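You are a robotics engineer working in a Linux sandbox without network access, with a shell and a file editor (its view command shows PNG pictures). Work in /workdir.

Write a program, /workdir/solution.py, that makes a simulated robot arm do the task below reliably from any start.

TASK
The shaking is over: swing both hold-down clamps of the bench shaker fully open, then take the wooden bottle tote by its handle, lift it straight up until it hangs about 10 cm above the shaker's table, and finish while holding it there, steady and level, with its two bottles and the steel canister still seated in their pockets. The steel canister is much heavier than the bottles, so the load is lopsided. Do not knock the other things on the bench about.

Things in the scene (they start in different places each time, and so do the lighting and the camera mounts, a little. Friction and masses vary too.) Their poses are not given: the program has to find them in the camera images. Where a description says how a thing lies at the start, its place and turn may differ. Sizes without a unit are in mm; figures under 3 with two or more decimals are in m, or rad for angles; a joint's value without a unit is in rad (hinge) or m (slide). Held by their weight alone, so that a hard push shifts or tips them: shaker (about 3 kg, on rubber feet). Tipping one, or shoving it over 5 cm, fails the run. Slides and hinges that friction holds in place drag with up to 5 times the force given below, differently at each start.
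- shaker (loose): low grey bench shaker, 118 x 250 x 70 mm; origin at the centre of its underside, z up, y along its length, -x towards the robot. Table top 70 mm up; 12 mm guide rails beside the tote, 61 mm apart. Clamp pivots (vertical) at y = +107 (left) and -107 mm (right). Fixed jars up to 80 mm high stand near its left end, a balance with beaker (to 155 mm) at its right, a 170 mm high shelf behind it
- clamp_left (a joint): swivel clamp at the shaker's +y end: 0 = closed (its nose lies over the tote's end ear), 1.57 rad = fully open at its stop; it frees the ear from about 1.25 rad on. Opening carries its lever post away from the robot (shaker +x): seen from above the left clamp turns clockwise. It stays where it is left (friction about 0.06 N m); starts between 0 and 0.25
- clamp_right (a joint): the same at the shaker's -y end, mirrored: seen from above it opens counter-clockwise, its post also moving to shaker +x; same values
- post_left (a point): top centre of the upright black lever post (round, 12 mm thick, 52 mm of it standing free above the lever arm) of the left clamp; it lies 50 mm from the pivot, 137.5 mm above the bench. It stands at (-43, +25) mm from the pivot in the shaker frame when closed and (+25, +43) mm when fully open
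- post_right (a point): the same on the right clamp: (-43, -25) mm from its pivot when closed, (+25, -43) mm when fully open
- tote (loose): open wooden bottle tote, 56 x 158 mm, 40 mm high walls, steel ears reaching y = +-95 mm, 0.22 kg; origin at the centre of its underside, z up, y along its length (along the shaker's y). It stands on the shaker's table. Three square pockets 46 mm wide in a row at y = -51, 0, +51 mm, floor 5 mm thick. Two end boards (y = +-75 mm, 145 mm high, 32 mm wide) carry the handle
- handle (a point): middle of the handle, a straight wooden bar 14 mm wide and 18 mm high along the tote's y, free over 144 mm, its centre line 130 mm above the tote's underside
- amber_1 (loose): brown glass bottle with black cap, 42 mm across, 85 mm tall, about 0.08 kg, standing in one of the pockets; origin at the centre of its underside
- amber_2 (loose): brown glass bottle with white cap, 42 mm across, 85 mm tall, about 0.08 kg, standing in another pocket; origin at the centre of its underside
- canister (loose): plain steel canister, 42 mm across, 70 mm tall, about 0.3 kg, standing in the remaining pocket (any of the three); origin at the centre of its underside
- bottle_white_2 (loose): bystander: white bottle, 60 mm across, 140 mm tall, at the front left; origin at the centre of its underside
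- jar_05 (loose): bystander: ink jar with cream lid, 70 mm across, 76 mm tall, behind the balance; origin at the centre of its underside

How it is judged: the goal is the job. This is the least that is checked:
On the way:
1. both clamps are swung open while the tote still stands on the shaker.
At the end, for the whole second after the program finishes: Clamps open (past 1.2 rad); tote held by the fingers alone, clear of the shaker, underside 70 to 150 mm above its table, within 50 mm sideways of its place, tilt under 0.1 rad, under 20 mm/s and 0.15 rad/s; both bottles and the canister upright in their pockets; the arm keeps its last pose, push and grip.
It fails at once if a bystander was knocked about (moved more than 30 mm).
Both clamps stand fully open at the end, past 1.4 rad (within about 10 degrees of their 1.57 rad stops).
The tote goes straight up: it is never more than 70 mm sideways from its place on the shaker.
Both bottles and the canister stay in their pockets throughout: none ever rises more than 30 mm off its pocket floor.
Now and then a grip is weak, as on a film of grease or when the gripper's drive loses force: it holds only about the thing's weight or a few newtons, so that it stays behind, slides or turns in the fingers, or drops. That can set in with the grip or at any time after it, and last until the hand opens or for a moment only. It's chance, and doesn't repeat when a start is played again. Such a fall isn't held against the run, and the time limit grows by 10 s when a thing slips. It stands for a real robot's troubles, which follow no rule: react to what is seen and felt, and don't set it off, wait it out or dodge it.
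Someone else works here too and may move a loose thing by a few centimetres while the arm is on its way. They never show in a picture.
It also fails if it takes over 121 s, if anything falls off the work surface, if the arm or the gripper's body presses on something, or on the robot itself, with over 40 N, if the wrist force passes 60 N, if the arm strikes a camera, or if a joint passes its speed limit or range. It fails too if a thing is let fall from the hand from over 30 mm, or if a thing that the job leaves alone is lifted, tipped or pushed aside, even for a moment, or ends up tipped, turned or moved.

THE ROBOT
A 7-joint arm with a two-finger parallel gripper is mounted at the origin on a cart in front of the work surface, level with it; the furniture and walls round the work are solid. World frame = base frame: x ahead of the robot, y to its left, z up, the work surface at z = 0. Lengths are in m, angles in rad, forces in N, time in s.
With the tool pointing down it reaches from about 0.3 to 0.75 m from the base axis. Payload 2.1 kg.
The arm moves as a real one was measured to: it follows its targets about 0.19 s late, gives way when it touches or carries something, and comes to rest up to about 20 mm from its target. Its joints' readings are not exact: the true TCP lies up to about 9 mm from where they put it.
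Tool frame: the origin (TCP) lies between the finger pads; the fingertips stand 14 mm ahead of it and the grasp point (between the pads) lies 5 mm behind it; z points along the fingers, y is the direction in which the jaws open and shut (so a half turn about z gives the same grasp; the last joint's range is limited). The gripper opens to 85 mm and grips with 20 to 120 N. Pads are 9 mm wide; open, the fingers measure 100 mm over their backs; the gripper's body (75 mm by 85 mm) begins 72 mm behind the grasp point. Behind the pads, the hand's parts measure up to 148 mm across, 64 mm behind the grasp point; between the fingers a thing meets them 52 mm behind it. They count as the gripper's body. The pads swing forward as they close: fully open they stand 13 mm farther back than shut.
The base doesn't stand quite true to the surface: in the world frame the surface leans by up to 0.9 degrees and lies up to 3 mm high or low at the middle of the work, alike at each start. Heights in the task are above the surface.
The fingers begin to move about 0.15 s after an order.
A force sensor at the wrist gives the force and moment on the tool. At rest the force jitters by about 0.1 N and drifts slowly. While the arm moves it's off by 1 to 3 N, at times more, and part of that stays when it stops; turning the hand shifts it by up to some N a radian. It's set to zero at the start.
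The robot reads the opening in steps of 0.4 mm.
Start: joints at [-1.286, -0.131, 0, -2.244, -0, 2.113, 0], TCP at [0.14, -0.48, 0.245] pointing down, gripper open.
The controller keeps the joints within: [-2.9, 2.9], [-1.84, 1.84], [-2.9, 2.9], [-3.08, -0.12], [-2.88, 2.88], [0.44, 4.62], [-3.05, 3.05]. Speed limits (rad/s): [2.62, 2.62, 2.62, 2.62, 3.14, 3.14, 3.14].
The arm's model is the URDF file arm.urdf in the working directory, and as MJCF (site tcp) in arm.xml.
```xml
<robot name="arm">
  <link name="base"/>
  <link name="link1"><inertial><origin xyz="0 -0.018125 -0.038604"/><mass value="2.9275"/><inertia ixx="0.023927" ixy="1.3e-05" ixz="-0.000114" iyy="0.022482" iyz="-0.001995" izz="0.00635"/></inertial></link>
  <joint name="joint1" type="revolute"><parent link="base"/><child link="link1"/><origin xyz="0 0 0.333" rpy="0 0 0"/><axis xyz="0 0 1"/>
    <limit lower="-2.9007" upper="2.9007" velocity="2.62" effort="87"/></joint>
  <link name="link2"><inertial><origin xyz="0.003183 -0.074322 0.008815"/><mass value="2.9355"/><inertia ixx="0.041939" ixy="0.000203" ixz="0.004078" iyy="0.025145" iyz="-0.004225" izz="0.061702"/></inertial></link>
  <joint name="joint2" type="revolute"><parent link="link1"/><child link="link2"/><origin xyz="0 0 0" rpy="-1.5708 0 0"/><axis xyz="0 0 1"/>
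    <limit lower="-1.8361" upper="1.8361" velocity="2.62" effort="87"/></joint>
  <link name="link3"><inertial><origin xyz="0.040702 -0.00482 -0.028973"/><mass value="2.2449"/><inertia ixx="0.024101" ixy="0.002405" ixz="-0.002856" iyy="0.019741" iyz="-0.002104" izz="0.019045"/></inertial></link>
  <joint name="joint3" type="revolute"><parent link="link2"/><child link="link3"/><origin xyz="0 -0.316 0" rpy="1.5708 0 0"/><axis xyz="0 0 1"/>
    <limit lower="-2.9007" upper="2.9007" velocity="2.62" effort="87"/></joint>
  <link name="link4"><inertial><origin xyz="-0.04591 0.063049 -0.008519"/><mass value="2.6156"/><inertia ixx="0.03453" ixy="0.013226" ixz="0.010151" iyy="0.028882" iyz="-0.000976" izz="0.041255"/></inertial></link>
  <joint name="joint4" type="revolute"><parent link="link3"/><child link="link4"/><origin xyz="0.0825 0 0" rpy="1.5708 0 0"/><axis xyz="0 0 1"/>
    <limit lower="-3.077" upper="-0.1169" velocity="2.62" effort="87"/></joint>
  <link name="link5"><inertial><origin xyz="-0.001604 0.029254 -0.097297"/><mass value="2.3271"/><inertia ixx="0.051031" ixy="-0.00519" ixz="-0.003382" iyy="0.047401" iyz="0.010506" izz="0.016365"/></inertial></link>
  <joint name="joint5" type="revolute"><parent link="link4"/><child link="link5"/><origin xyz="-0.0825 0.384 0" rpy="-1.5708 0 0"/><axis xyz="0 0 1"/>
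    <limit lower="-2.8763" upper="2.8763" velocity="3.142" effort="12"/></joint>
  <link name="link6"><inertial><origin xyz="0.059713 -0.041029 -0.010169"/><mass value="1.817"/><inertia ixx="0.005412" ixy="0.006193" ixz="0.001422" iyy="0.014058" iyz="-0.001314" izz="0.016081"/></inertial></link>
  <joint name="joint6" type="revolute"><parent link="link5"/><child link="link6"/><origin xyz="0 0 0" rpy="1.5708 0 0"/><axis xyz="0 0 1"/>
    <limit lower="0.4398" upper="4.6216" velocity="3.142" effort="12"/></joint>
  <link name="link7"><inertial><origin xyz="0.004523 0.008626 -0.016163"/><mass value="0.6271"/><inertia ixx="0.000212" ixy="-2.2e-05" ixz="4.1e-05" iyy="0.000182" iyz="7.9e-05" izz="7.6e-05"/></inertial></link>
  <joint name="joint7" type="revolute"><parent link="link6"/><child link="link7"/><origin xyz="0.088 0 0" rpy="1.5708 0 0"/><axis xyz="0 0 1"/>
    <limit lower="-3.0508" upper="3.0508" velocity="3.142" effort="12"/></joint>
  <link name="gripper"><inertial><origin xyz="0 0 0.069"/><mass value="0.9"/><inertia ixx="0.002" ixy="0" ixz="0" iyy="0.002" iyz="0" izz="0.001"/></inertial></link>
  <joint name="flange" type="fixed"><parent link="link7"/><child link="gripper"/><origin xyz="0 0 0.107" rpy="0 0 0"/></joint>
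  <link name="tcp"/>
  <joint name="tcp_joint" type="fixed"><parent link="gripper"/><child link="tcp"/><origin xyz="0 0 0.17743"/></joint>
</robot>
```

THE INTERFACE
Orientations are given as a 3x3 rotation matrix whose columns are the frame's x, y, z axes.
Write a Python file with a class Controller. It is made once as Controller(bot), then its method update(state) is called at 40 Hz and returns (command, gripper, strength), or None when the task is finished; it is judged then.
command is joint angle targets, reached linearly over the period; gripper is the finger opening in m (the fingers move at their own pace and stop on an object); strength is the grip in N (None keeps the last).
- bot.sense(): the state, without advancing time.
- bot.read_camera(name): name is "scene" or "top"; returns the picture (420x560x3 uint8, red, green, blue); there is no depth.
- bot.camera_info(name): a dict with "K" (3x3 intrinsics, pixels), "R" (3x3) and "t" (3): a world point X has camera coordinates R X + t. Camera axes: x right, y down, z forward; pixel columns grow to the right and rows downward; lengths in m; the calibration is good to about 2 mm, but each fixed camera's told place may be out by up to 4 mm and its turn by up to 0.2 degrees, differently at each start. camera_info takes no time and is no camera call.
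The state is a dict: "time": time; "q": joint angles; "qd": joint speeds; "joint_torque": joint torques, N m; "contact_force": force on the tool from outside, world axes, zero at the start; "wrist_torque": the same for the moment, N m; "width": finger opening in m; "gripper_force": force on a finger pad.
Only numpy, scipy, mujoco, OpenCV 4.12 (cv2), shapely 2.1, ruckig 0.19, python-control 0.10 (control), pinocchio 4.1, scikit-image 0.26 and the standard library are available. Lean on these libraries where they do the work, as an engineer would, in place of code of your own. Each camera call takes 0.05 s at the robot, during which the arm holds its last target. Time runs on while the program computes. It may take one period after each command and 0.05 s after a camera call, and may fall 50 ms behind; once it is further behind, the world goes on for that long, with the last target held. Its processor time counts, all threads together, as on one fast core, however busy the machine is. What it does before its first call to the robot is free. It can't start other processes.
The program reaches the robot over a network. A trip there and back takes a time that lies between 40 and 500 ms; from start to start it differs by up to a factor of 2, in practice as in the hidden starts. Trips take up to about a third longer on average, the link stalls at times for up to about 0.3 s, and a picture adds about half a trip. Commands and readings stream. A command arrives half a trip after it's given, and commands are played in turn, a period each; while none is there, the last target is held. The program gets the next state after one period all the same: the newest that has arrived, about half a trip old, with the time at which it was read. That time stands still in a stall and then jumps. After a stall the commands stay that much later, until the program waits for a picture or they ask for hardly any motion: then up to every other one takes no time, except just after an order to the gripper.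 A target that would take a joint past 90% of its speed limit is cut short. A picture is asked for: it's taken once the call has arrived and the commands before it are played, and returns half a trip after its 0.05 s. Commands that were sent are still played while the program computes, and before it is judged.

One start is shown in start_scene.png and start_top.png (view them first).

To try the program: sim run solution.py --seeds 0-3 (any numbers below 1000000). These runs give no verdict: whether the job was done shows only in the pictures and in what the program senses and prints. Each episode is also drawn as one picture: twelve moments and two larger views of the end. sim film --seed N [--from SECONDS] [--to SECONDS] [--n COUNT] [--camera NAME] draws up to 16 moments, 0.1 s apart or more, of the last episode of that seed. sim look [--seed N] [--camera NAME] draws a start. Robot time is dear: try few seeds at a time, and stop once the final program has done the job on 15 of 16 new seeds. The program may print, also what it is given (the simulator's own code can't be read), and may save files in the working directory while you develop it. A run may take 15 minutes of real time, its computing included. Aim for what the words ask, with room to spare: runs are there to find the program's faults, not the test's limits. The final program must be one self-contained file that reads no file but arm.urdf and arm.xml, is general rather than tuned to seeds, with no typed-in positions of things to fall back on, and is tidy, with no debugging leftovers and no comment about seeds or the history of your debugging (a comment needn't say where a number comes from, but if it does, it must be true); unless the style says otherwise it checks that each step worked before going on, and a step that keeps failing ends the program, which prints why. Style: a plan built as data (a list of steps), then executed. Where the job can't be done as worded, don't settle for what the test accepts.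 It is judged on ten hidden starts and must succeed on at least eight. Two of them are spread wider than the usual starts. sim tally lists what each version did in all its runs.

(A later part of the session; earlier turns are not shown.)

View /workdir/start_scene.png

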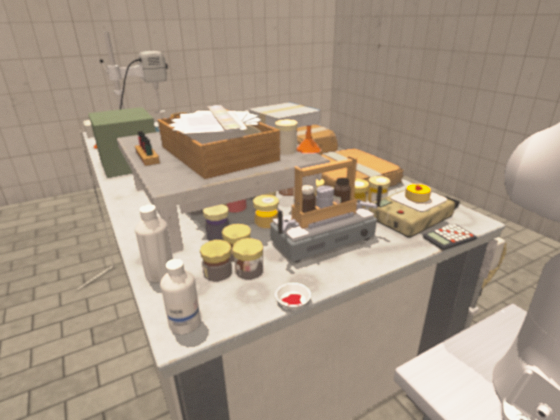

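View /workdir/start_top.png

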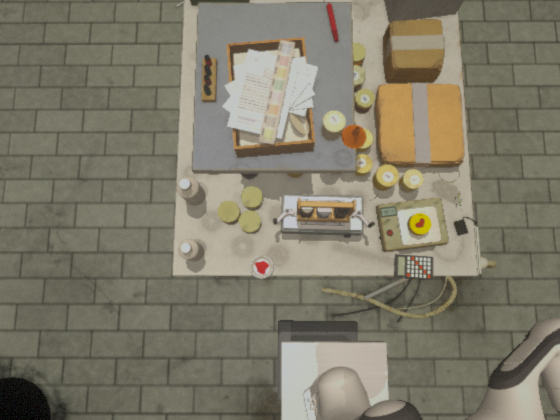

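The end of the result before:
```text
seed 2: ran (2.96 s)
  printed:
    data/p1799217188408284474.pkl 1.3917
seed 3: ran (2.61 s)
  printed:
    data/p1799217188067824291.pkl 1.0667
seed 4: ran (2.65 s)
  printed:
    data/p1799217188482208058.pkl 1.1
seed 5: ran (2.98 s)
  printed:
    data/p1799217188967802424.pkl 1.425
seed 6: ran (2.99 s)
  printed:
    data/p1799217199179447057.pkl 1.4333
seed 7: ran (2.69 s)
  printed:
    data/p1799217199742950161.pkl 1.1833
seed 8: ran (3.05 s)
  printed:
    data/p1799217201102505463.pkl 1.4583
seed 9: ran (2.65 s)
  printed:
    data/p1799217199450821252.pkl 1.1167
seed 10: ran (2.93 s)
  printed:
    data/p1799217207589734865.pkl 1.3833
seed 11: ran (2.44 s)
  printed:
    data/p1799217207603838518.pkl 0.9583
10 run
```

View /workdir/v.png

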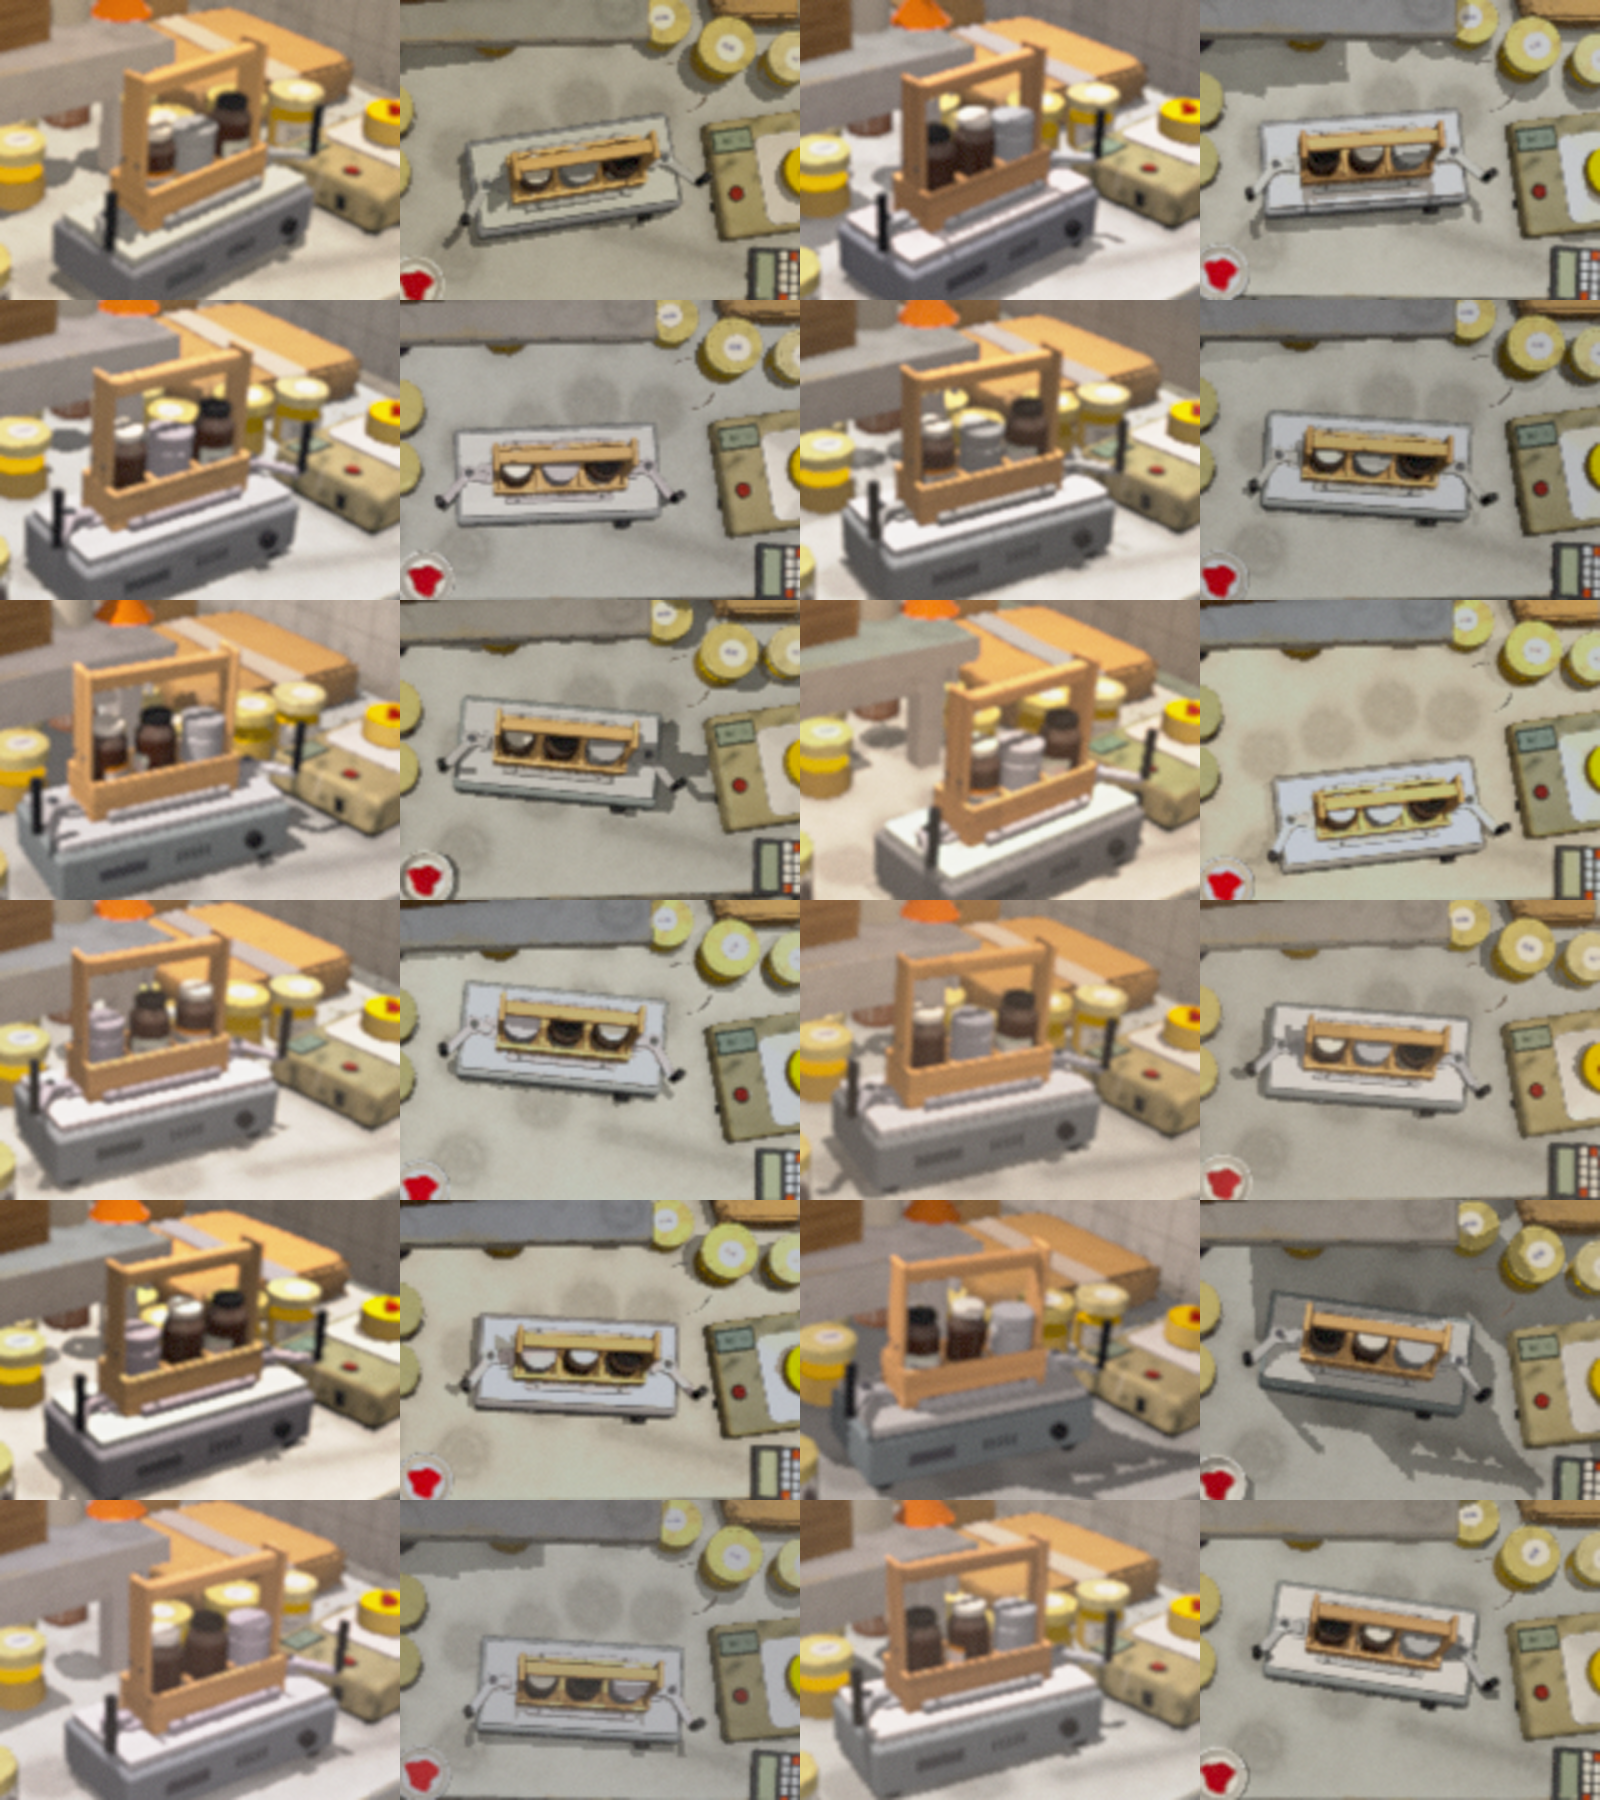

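```bash
cd /workdir; cat > vis0.py <<'E'
import numpy as np, cv2, pickle, glob, time
from scipy.ndimage import map_coordinates
def woodmap(img):
    f=img.astype(np.float32)+12
    lr=np.log(f); 
    rb=lr[...,0]-lr[...,2]; rg=lr[...,0]-lr[...,1]
    lit=f.sum(2)>200
    rb-=np.median(rb[lit]); rg-=np.median(rg[lit])
    return rb,rg
if __name__=='__main__':
  rows=[]
  for f in sorted(glob.glob('data/p*.pkl'))[::2]:
    d=pickle.load(open(f,'rb'))
    r=[]
    for c in('scene','top'):
        i=d[c+'_info']
        p=i['K']@(i['R']@[.52,0,.1]+i['t']);u,v=(p[:2]/p[2]).astype(int)
        rb,rg=woodmap(d[c][0])
        for m in (rb*250,rg*500):
            r.append(cv2.resize(np.clip(m+40,0,255).astype(np.uint8)[v-60:v+60,u-80:u+80],None,fx=2.5,fy=2.5,interpolation=cv2.INTER_CUBIC))
    rows.append(np.hstack(r))
  cv2.imwrite('v.png',np.vstack(rows))
E
python vis0.py
```

View /workdir/v.png

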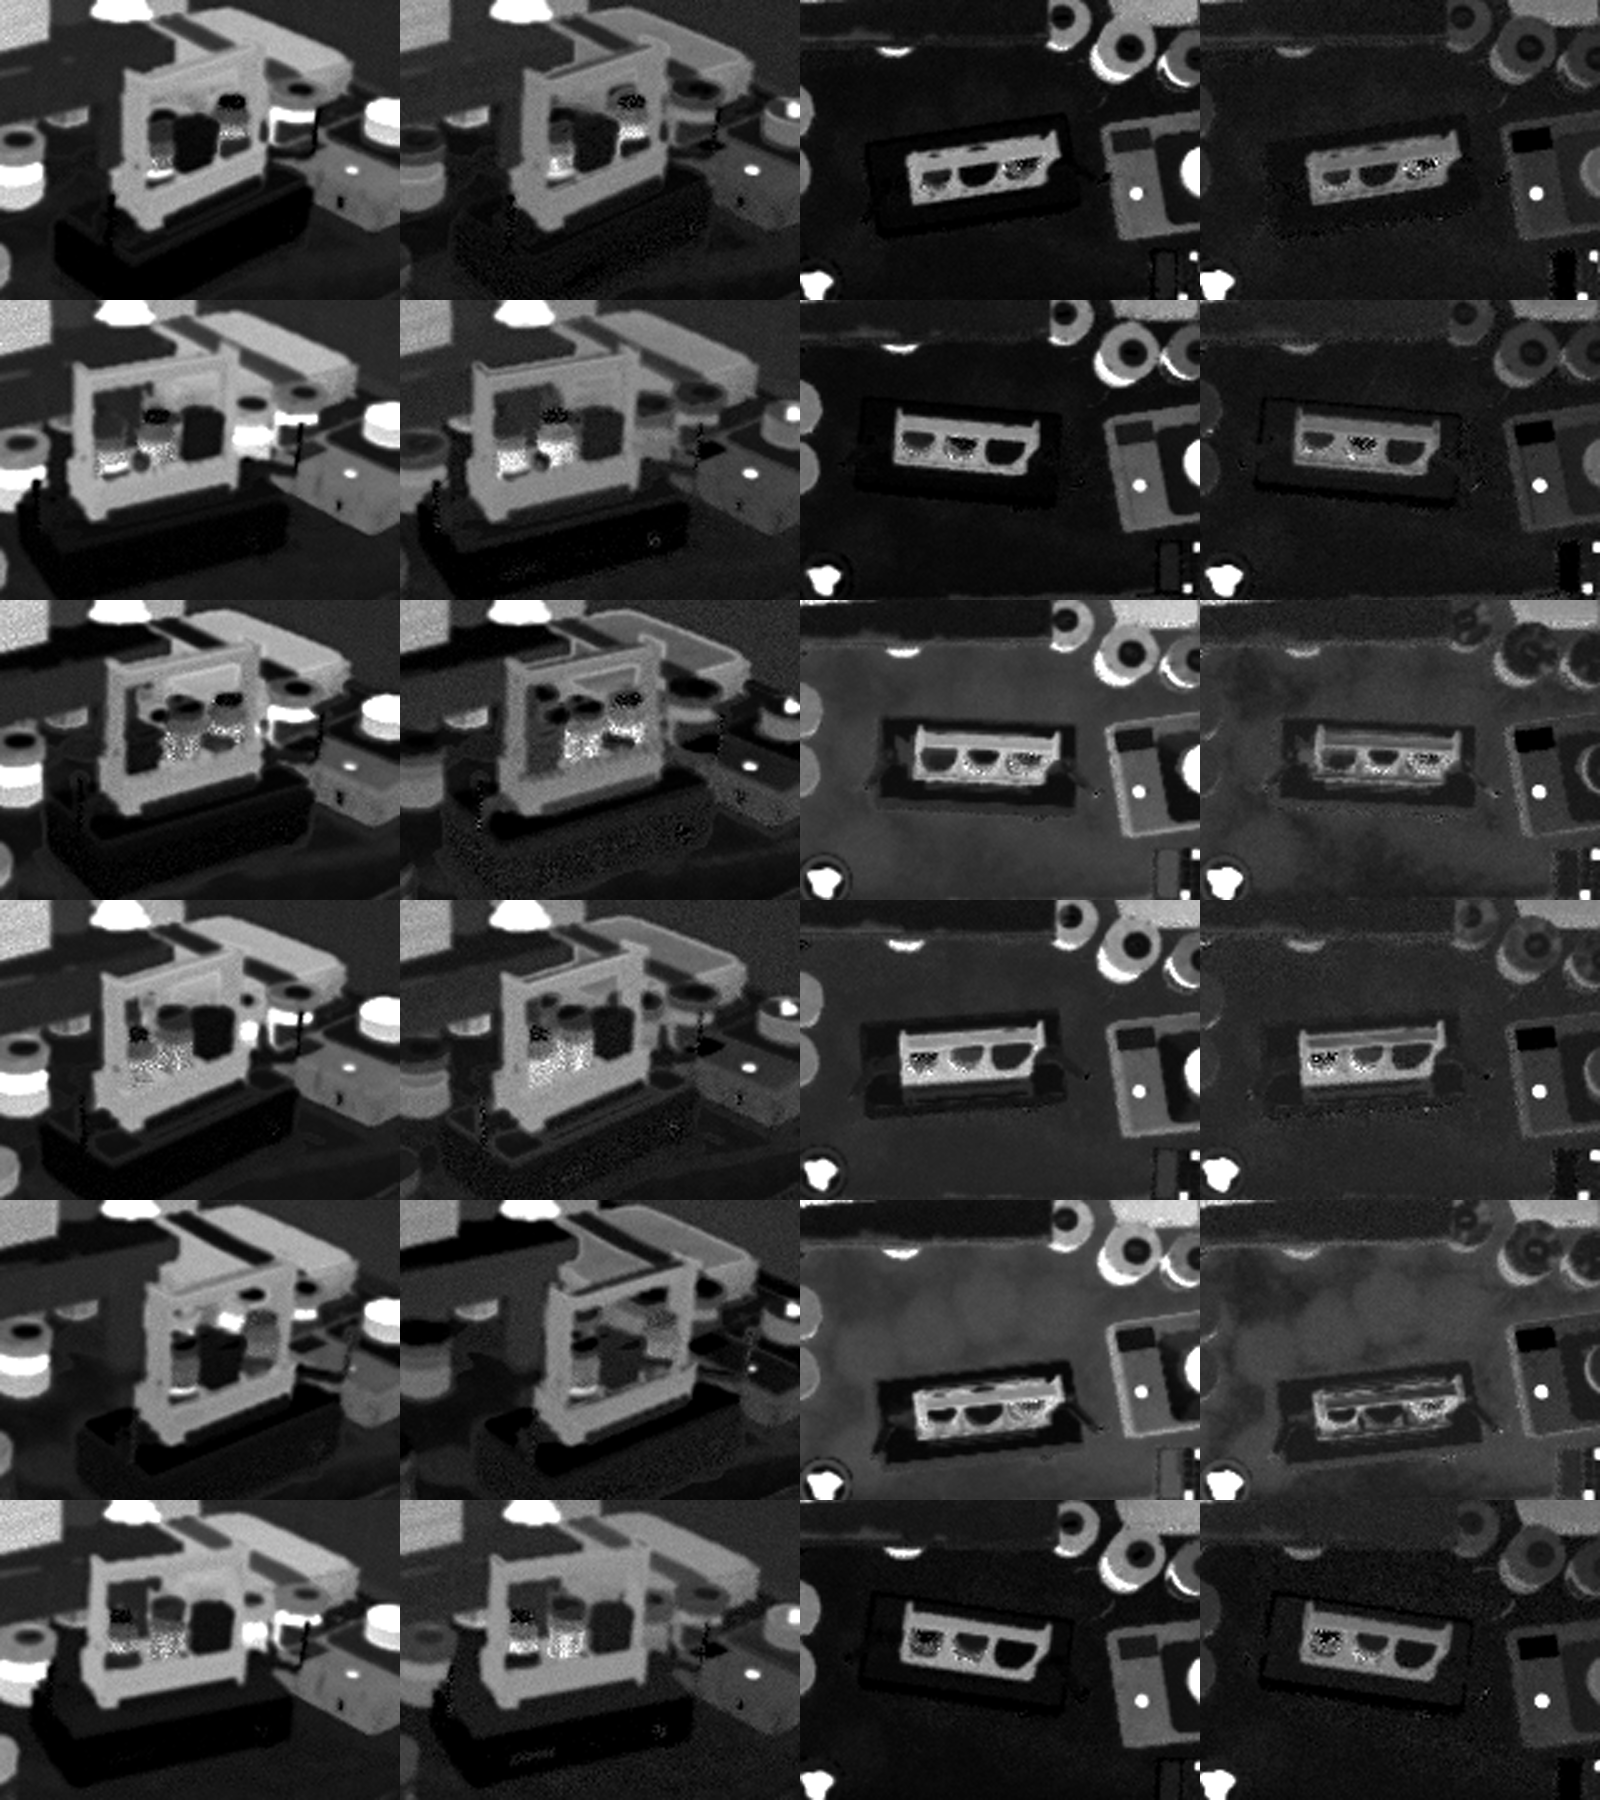

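```bash
cd /workdir; cat > vision.py <<'E'
import itertools
from dataclasses import dataclass, field

import cv2
import numpy as np
from scipy.ndimage import map_coordinates
from scipy.spatial.transform import Rotation

MM = 1e-3
UP = np.array([0.0, 0.0, 1.0])

# ---------------------------------------------------------------- geometry of the things
LEFT, RIGHT = 1, -1
TABLE_Z = 70 * MM
PIVOT_Y = 107 * MM
LEVER = 50 * MM
POST_TOP = 137.5 * MM
POST_FREE = 52 * MM
POST_RADIUS = 6 * MM
CLAMP_STOP = 1.57
HANDLE = np.array([0, 0, 130]) * MM
POCKETS_Y = np.array([-51, 0, 51]) * MM

NOTHING, WOOD, TABLE, CASE, METAL, LOAD = range(6)


def box(label, x, y, z):
    low, high = np.array([sorted(x), sorted(y), sorted(z)]).T * MM
    return label, low, high


TOTE_BOXES = [
    box(WOOD, (-7, 7), (-72, 72), (121, 139)),
    box(WOOD, (-28, 28), (-79, 79), (0, 40)),
    *[box(WOOD, (-16, 16), (72 * s, 79 * s), (40, 145)) for s in (LEFT, RIGHT)],
    box(LOAD, (-21, 21), (-72, 72), (40, 90)),
]
SHAKER_BOXES = [
    box(CASE, (-59, 59), (-125, 125), (4, 62)),
    box(TABLE, (-55, 55), (-121, 121), (62, 70)),
    *[box(METAL, (30.5 * s, 36 * s), (-62, 62), (70, 82)) for s in (1, -1)],
    *[box(METAL, (-12, 12), (80 * s, 116 * s), (70, 86)) for s in (LEFT, RIGHT)],
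]


def lever_direction(side, angle):
    """Unit vector from a clamp's pivot to its post, in the shaker frame."""
    bearing = np.arctan2(25, -43) - angle
    return np.array([np.cos(bearing), side * np.sin(bearing), 0.0])


def post_foot(side, angle):
    """Point of the bench under a lever post, in the shaker frame."""
    return np.array([0, side * PIVOT_Y, 0]) + LEVER * lever_direction(side, angle)


@dataclass
class Pose:
    p: np.ndarray
    R: np.ndarray

    @staticmethod
    def of(vector):
        return Pose(np.array(vector[:3]), Rotation.from_euler("xyz", vector[3:]).as_matrix())

    def __call__(self, points):
        return points @ self.R.T + self.p

    def __matmul__(self, other):
        return Pose(self(other.p), self.R @ other.R)

    def local(self, points):
        return (points - self.p) @ self.R

    def tilt(self):
        return float(np.arccos(min(1.0, abs(self.R[2, 2]))))


# ---------------------------------------------------------------- vision
class View:
    """One picture, its calibration, and the part of it that the arm covers."""

    def __init__(self, image, info, arm_balls):
        self.K, self.R, self.t = (np.asarray(info[k], float) for k in "KRt")
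        self.centre = -self.R.T @ self.t
        rgb = image.astype(np.float32) + 12
        self.light = np.log(rgb.mean(axis=2))
        warmth = np.log(rgb[..., 0] / rgb[..., 2])
        self.warmth = warmth - np.median(warmth[self.light > 4.2])
        self.covered = np.zeros(image.shape[:2], np.uint8)
        for centre, radius in arm_balls:
            depth = (self.R @ centre + self.t)[2]
            if depth > 2 * radius:
                pixel = tuple(int(v) for v in self.project(centre))
                cv2.circle(self.covered, pixel, int(self.K[0, 0] * radius / depth) + 2, 1, -1)

    def project(self, points):
        h = (points @ self.R.T + self.t) @ self.K.T
        return h[..., :2] / h[..., 2:]

    def rays(self, pixels):
        return np.c_[pixels, np.ones(len(pixels))] @ np.linalg.inv(self.K).T @ self.R

    def sees(self, pixels):
        return sample(self.covered, pixels, order=0, outside=1) == 0


def sample(image, pixels, order=1, outside=0):
    return map_coordinates(image, [pixels[..., 1], pixels[..., 0]], order=order, cval=outside)


def edge_samples(boxes, spacing=5 * MM):
    """Points along the edges of the boxes, and the edges' directions there."""
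    points, directions = [], []
    for label, low, high in boxes:
        if label in (METAL, LOAD):
            continue
        for axis in range(3):
            along = np.arange(low[axis] + spacing, high[axis] - spacing / 2, spacing)
            others = [a for a in range(3) if a != axis]
            for corner in itertools.product(*[(low[a], high[a]) for a in others]):
                edge = np.zeros((len(along), 3))
                edge[:, axis], edge[:, others] = along, corner
                points.append(edge)
                directions.append(np.tile(np.eye(3)[axis], (len(along), 1)))
    return np.vstack(points), np.vstack(directions)


BODIES = [(boxes, *edge_samples(boxes)) for boxes in (SHAKER_BOXES, TOTE_BOXES)]


def cast(view, pixels, poses):
    """Label and depth of the first box of the model behind each pixel."""
    labels, depths = np.full(len(pixels), NOTHING), np.full(len(pixels), np.inf)
    rays = view.rays(pixels)
    for (boxes, _, _), pose in zip(BODIES, poses):
        origin, inverse = pose.local(view.centre), 1 / (rays @ pose.R + 1e-12)
        for label, low, high in boxes:
            a, b = (low - origin) * inverse, (high - origin) * inverse
            enter, leave = np.minimum(a, b).max(axis=1), np.maximum(a, b).min(axis=1)
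            hit = (enter < leave) & (enter < depths)
            labels[hit], depths[hit] = label, enter[hit]
    return labels, depths


def search_tote(views):
    """Coarse (x, y, yaw) of the standing tote anywhere in reach: wood with grey around it."""
    cell, pad = 4 * MM, 32
    xs, ys = np.arange(0.18, 0.88, cell), np.arange(-0.45, 0.45, cell)
    grid = np.stack(np.meshgrid(xs, ys, indexing="ij"), axis=-1)
    row = np.arange(-66, 67, 12)
    template = {
        202: [(0, y, 1.0) for y in row],
        150: [(x, y, 1.0) for x in (-8, 8) for y in (-75, 75)],
        98: [(-28, y, 1.0) for y in row],
        70: [(-48, y, -1.0) for y in row] + [(x, y, -1.0) for x in (-40, -25, 25, 40) for y in (-110, 110)],
    }
    layers = {}
    for z in template:
        layers[z] = np.zeros(grid.shape[:2], np.float32)
        for view in views:
            pixels = view.project(np.dstack([grid, np.full(grid.shape[:2], z * MM)]))
            wood = np.interp(sample(view.warmth, pixels), [0.15, 0.4, 0.9, 1.2], [-1, 1, 1, -1])
            layers[z] += wood * view.sees(pixels)
    best = (-np.inf,)
    nx, ny = len(xs) - 2 * pad, len(ys) - 2 * pad
    for yaw in np.arange(-0.7, 0.71, 0.04):
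        c, s = np.cos(yaw) * MM / cell, np.sin(yaw) * MM / cell
        score = np.zeros((nx, ny), np.float32)
        for z, points in template.items():
            for x, y, weight in points:
                i, j = pad + round(c * x - s * y), pad + round(s * x + c * y)
                score += weight * layers[z][i:i + nx, j:j + ny]
        i, j = np.unravel_index(score.argmax(), score.shape)
        best = max(best, (score[i, j], xs[pad + i], ys[pad + j], yaw))
    return best[1:]


SHAKER, TOTE, SHIFTS = slice(0, 6), slice(6, 12), slice(12, 16)
PLANAR = [0, 1, 5]


def poses_of(params):
    shaker = Pose.of(params[SHAKER])
    return shaker, shaker @ Pose.of(params[TOTE])


def shift_of(params, camera):
    return params[SHIFTS].reshape(2, 2)[camera]


def match_edges(view, shift, poses, reach):
    """For each body: its visible outline points, their normals, and where the picture has them."""
    steps = np.arange(-reach, reach + 0.1, 0.25)
    matches = []
    for body, ((_, points, directions), pose) in enumerate(zip(BODIES, poses)):
        world = pose(points)
        pixels = view.project(world)
        tangent = view.project(pose(points + MM * directions)) - pixels
        normal = tangent[:, ::-1] * [1, -1] / np.linalg.norm(tangent, axis=1, keepdims=True)
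        a, b = (cast(view, pixels + s * normal, poses)[0] for s in (0.8, -0.8))
        clear = cast(view, pixels, poses)[1] > (world @ view.R.T + view.t)[:, 2] - 3 * MM
        if body == 0:
            brightness = np.array([1, np.nan, 2, 0, np.nan, np.nan])
            sign, image = np.nan_to_num(np.sign(brightness[a] - brightness[b])), view.light
            sign[(np.minimum(a, b) == NOTHING) & (np.maximum(a, b) == TABLE)] = 0
        else:
            sign = ((a == WOOD) * 1.0 - (b == WOOD)) * (a != LOAD) * (b != LOAD)
            image = np.minimum(view.warmth, 0.7)
        pixels = pixels + shift
        use = (sign != 0) & clear & view.sees(pixels)
        normal = normal[use] * sign[use, None]
        line = pixels[use, None] + steps[:, None] * normal[:, None]
        rise = sample(image, line + normal[:, None]) - sample(image, line - normal[:, None])
        peak = (rise * np.exp(-0.5 * (steps / reach) ** 2)).argmax(axis=1)
        height = rise[np.arange(len(peak)), peak]
        crest = np.clip(rise - 0.6 * height[:, None], 0, None) * (abs(steps - steps[peak, None]) <= 1.5)
        offset = (crest * steps).sum(axis=1) / (crest.sum(axis=1) + 1e-9)
        weight = np.clip((height - 0.08) / 0.2, 0, 1)
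        matches.append((points[use], normal, pixels[use] + offset[:, None] * normal, weight))
    return matches


def fit_model(views, start, prior, sigma, reaches=(5, 4, 3, 2.5, 2, 2)):
    """Robust Gauss-Newton fit of the model's outline. Also gives the share of it that was found."""
    params = start.copy()
    for reach in reaches:
        poses = poses_of(params)
        matches = [match_edges(v, shift_of(params, c), poses, reach) for c, v in enumerate(views)]
        weight = np.concatenate([m[3] for per_view in matches for m in per_view])
        on_tote = np.concatenate([np.full(len(m[3]), b == 1) for per_view in matches for b, m in enumerate(per_view)])

        def errors(x):
            poses = poses_of(x)
            return np.concatenate([
                ((view.project(pose(points)) + shift_of(x, c) - found) * normal).sum(axis=1)
                for c, view in enumerate(views)
                for pose, (points, normal, found, _) in zip(poses, matches[c])])

        error = errors(params)
        jacobian = np.stack([(errors(params + 1e-6 * e) - error) / 1e-6 for e in np.eye(len(params))], axis=1)
        step = np.zeros_like(params)
        for _ in range(4):
            w = 0.5 * weight / (1 + ((error + jacobian @ step) / (0.3 * reach)) ** 2) ** 2
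            step = -np.linalg.solve(jacobian.T * w @ jacobian + np.diag(sigma ** -2.0),
                                    jacobian.T @ (w * error) + (params - prior) / sigma ** 2)
        params += step
    found = (weight > 0.3) & (abs(errors(params)) < 1.0)
    return params, [found[part].sum() / max(part.sum(), 20) for part in (~on_tote, on_tote)]


def clamp_angle(views, params, side):
    """Angle at which a dark upright bar best explains the pictures, and its contrast there."""
    poses = poses_of(params)
    angles = np.arange(-0.2, CLAMP_STOP + 0.25, 0.02)
    feet = np.array([post_foot(side, a) for a in angles])
    heights = np.linspace(POST_TOP - POST_FREE + 6 * MM, POST_TOP - 4 * MM, 6)
    axis = poses[0](feet[:, None] + heights[:, None] * UP)
    total = np.zeros(len(angles))
    for camera, view in enumerate(views):
        pixels = view.project(axis)
        along = pixels[:, -1] - pixels[:, 0]
        along /= np.linalg.norm(along, axis=1, keepdims=True)
        depth = (axis @ view.R.T + view.t)[..., 2]
        hidden = cast(view, pixels.reshape(-1, 2), poses)[1].reshape(depth.shape) < depth - 10 * MM
        pixels = pixels + shift_of(params, camera)
        gap = view.K[0, 0] * POST_RADIUS / depth.mean() + 1.5
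        across = gap * along[:, None, ::-1] * [1, -1]
        inside = sample(view.light, pixels)
        flanks = np.minimum(sample(view.light, pixels + across), sample(view.light, pixels - across))
        seen = view.sees(pixels) & ~hidden
        beyond = sample(view.light, pixels[:, -1] + (gap + 1) * along) - inside[:, -1]
        total += ((flanks - inside) * seen).mean(axis=1) + 0.3 * beyond * seen[:, -1]
    peak = total.argmax()
    crest = np.clip(total - 0.8 * total[peak], 0, None) * (abs(angles - angles[peak]) < 0.25)
    return float(crest @ angles / (crest.sum() + 1e-9)), float(total[peak])


def canister_pocket(views, params):
    """y of the pocket whose load is the least brown: steel, not amber glass."""
    tote = poses_of(params)[1]
    score = np.zeros(len(POCKETS_Y))
    for camera, view in enumerate(views):
        towards = tote.local(view.centre)
        bearings = np.arctan2(towards[1], towards[0]) + np.array([-0.1, 0.2, 0.5])
        for k, y in enumerate(POCKETS_Y):
            wall = np.array([[19 * MM * np.cos(b), y + 19 * MM * np.sin(b), z * MM]
                             for b in bearings for z in (58, 63, 68)])
            pixels = view.project(tote(wall)) + shift_of(params, camera)
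            score[k] += np.median(sample(view.light, pixels) - 2 * sample(view.warmth, pixels))
    return POCKETS_Y[score.argmax()], score
E
cat > tv.py <<'E'
from vision import *
import pickle,glob,time,sys
def first(views):
    x,y,yaw=search_tote(views)
    p=np.zeros(16);p[PLANAR]=x,y,yaw;p[8]=TABLE_Z
    sig=np.array([.05,.05,.003,.008,.008,.2, .0015,.002,.0003,.001,.001,.015, 1.3,1.3,1.3,1.3])
    return (x,y,yaw),*fit_model(views,p,p,sig)
def draw(img,view,c,p,ang=None,S=5,h=(50,70)):
    poses=poses_of(p)
    u,v=view.project(poses[0](np.array([0,0,.11]))).astype(int)
    im=cv2.resize(img[v-h[0]:v+h[0],u-h[1]:u+h[1],::-1],None,fx=S,fy=S,interpolation=cv2.INTER_CUBIC)
    cov=cv2.resize(view.covered[v-h[0]:v+h[0],u-h[1]:u+h[1]],None,fx=S,fy=S,interpolation=cv2.INTER_NEAREST)
    cv2.drawContours(im,cv2.findContours(cov,cv2.RETR_LIST,cv2.CHAIN_APPROX_SIMPLE)[0],-1,(255,0,255),1)
    T=lambda q:tuple(np.round((q-[u-h[1],v-h[0]]+.5)*S-.5).astype(int))
    for pose,(pts,n,f,w) in zip(poses,match_edges(view,shift_of(p,c),poses,2)):
        for q,ff,ww in zip(view.project(pose(pts))+shift_of(p,c),f,w):
            cv2.circle(im,T(q),1,(0,255,0),-1)
            if ww>.3: cv2.circle(im,T(ff),1,(0,0,255),-1)
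    if ang:
      for s,a in zip((1,-1),ang):
        for z in (POST_TOP,POST_TOP-POST_FREE):
            cv2.circle(im,T(view.project(poses[0](post_foot(s,a[0])+z*UP))+shift_of(p,c)),3,(255,255,0),-1)
    return im
if __name__=='__main__':
  np.set_printoptions(precision=1,suppress=True,linewidth=200)
  rows=[]
  for f in sorted(glob.glob('data/p*.pkl')):
    d=pickle.load(open(f,'rb'));t=time.time()
    views=[View(d[c][0],d[c+'_info'],[]) for c in('scene','top')]
    c0,p,q=first(views)
    ang=[clamp_angle(views,p,s) for s in(1,-1)]
    print(np.array(c0)*1e3,p[:12]*1e3,p[12:],np.round(q,2).tolist(),np.round(ang,2).tolist(),canister_pocket(views,p),round(time.time()-t,2))
    rows.append(np.hstack([draw(d[c][0],views[k],k,p,ang,S=6) for k,c in enumerate(('scene','top'))]))
  cv2.imwrite('v.png',np.vstack([rows[i] for i in (0,2,10)]))
E
python tv.py
```

View /workdir/v.png

```text
[504.  26. 140.] [496.3  28.6  -1.2   2.4   1.4 134.5   2.6  -0.4  70.    0.    0.    1.1] [ 0.6  0.4 -0.5 -0.5] [0.63, 0.56] [[0.17, 2.32], [0.6, 1.2]] (np.float64(0.0), array([ 6.7, 10.1,  6.4])) 0.53
[504.  50.  20.] [500.1  51.6   0.5   0.7  -3.6  24.4   2.    0.3  70.    0.    0.    1.1] [-0.5 -0.3  0.5  0. ] [0.54, 0.62] [[0.32, 2.89], [-0.08, 1.72]] (np.float64(0.0), array([ 7. , 10.2,  7. ])) 0.45
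[ 532.   46. -140.] [ 529.2   49.6    0.2    0.5   -1.2 -138.2    1.6   -0.8   70.     0.     0.     2.7] [-0.3 -0.5  0.1  0.5] [0.61, 0.51] [[0.1, 2.57], [0.23, 1.95]] (np.float64(-0.051000000000000004), array([10.2,  7.4,  7.5])) 0.41
[ 548.   42. -140.] [ 544.6   43.4    1.     1.5   -2.  -130.9    3.1   -0.5   70.1    0.     0.1    1.4] [-0.4 -0.4  0.5  0. ] [0.62, 0.56] [[0.19, 2.6], [-0.1, 1.55]] (np.float64(0.051000000000000004), array([ 7. ,  7.3, 10. ])) 0.36
[ 516.   26. -100.] [512.3  25.4   1.5   0.8  -4.4 -72.8   2.1   1.   70.    0.    0.   -6.4] [-0.3 -0.9 -0.   0.4] [0.61, 0.62] [[0.15, 2.91], [-0.19, 0.86]] (np.float64(0.051000000000000004), array([5.8, 6.1, 9.8])) 0.38
[488.  18. -60.] [482.4  22.8   0.   -0.4  -4.3 -39.    2.    0.1  70.    0.   -0.    1.4] [-0.3 -0.5  0.2  0.4] [0.54, 0.63] [[0.08, 2.13], [-0.08, 1.63]] (np.float64(-0.051000000000000004), array([10. ,  7.9,  8. ])) 0.33
[520.  38. 100.] [513.7  40.6   0.1  -1.5  -1.4  78.4  -0.1   0.   70.   -0.1  -0.    2.5] [ 0.6 -1.  -1.1  0.4] [0.61, 0.48] [[0.23, 2.82], [0.35, 1.66]] (np.float64(-0.051000000000000004), array([9.4, 6.2, 6.2])) 0.52
[ 516.   38. -100.] [510.9  36.2   1.4   3.1  -3.3 -90.1   1.3  -0.2  70.   -0.   -0.   -5.2] [ 0.2 -1.1 -0.7  0.7] [0.59, 0.47] [[0.03, 2.08], [0.23, 1.4]] (np.float64(0.0), array([7.2, 9.6, 7.3])) 0.44
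[460.  26.  60.] [457.3  28.2  -0.2   0.6   3.6  84.3   1.8   0.4  70.   -0.    0.1   7.3] [-0.4 -0.4  0.2  1.2] [0.59, 0.6] [[0.03, 1.66], [0.03, 2.87]] (np.float64(0.0), array([ 7.1, 10.6,  7.3])) 0.46
[ 528.   34. -100.] [ 522.8   35.4    0.2    2.3   -4.9 -113.8    2.1    0.4   70.     0.    -0.    -2. ] [ 0.4 -0.3 -0.5 -0.3] [0.54, 0.57] [[0.27, 1.55], [-0.05, 1.29]] (np.float64(0.0), array([ 7.9, 10.4,  8.1])) 0.46
[ 532.   34. -140.] [ 535.6   35.9   -1.5    1.4    1.2 -143.1   -0.4    0.4   69.9   -0.    -0.     4.3] [-0.   0.2 -0.3  0.6] [0.55, 0.6] [[0.15, 2.13], [0.09, 2.56]] (np.float64(-0.051000000000000004), array([10.6,  7.3,  6.8])) 0.48
[ 544.   26. -180.] [ 539.5   30.9    1.1    1.5   -0.6 -160.5    1.8   -0.2   70.    -0.    -0.     3.9] [ 0.4 -1.  -0.6  0.4] [0.56, 0.56] [[-0.01, 1.93], [0.17, 1.68]] (np.float64(-0.051000000000000004), array([10.4,  7.9,  7.8])) 0.48
```

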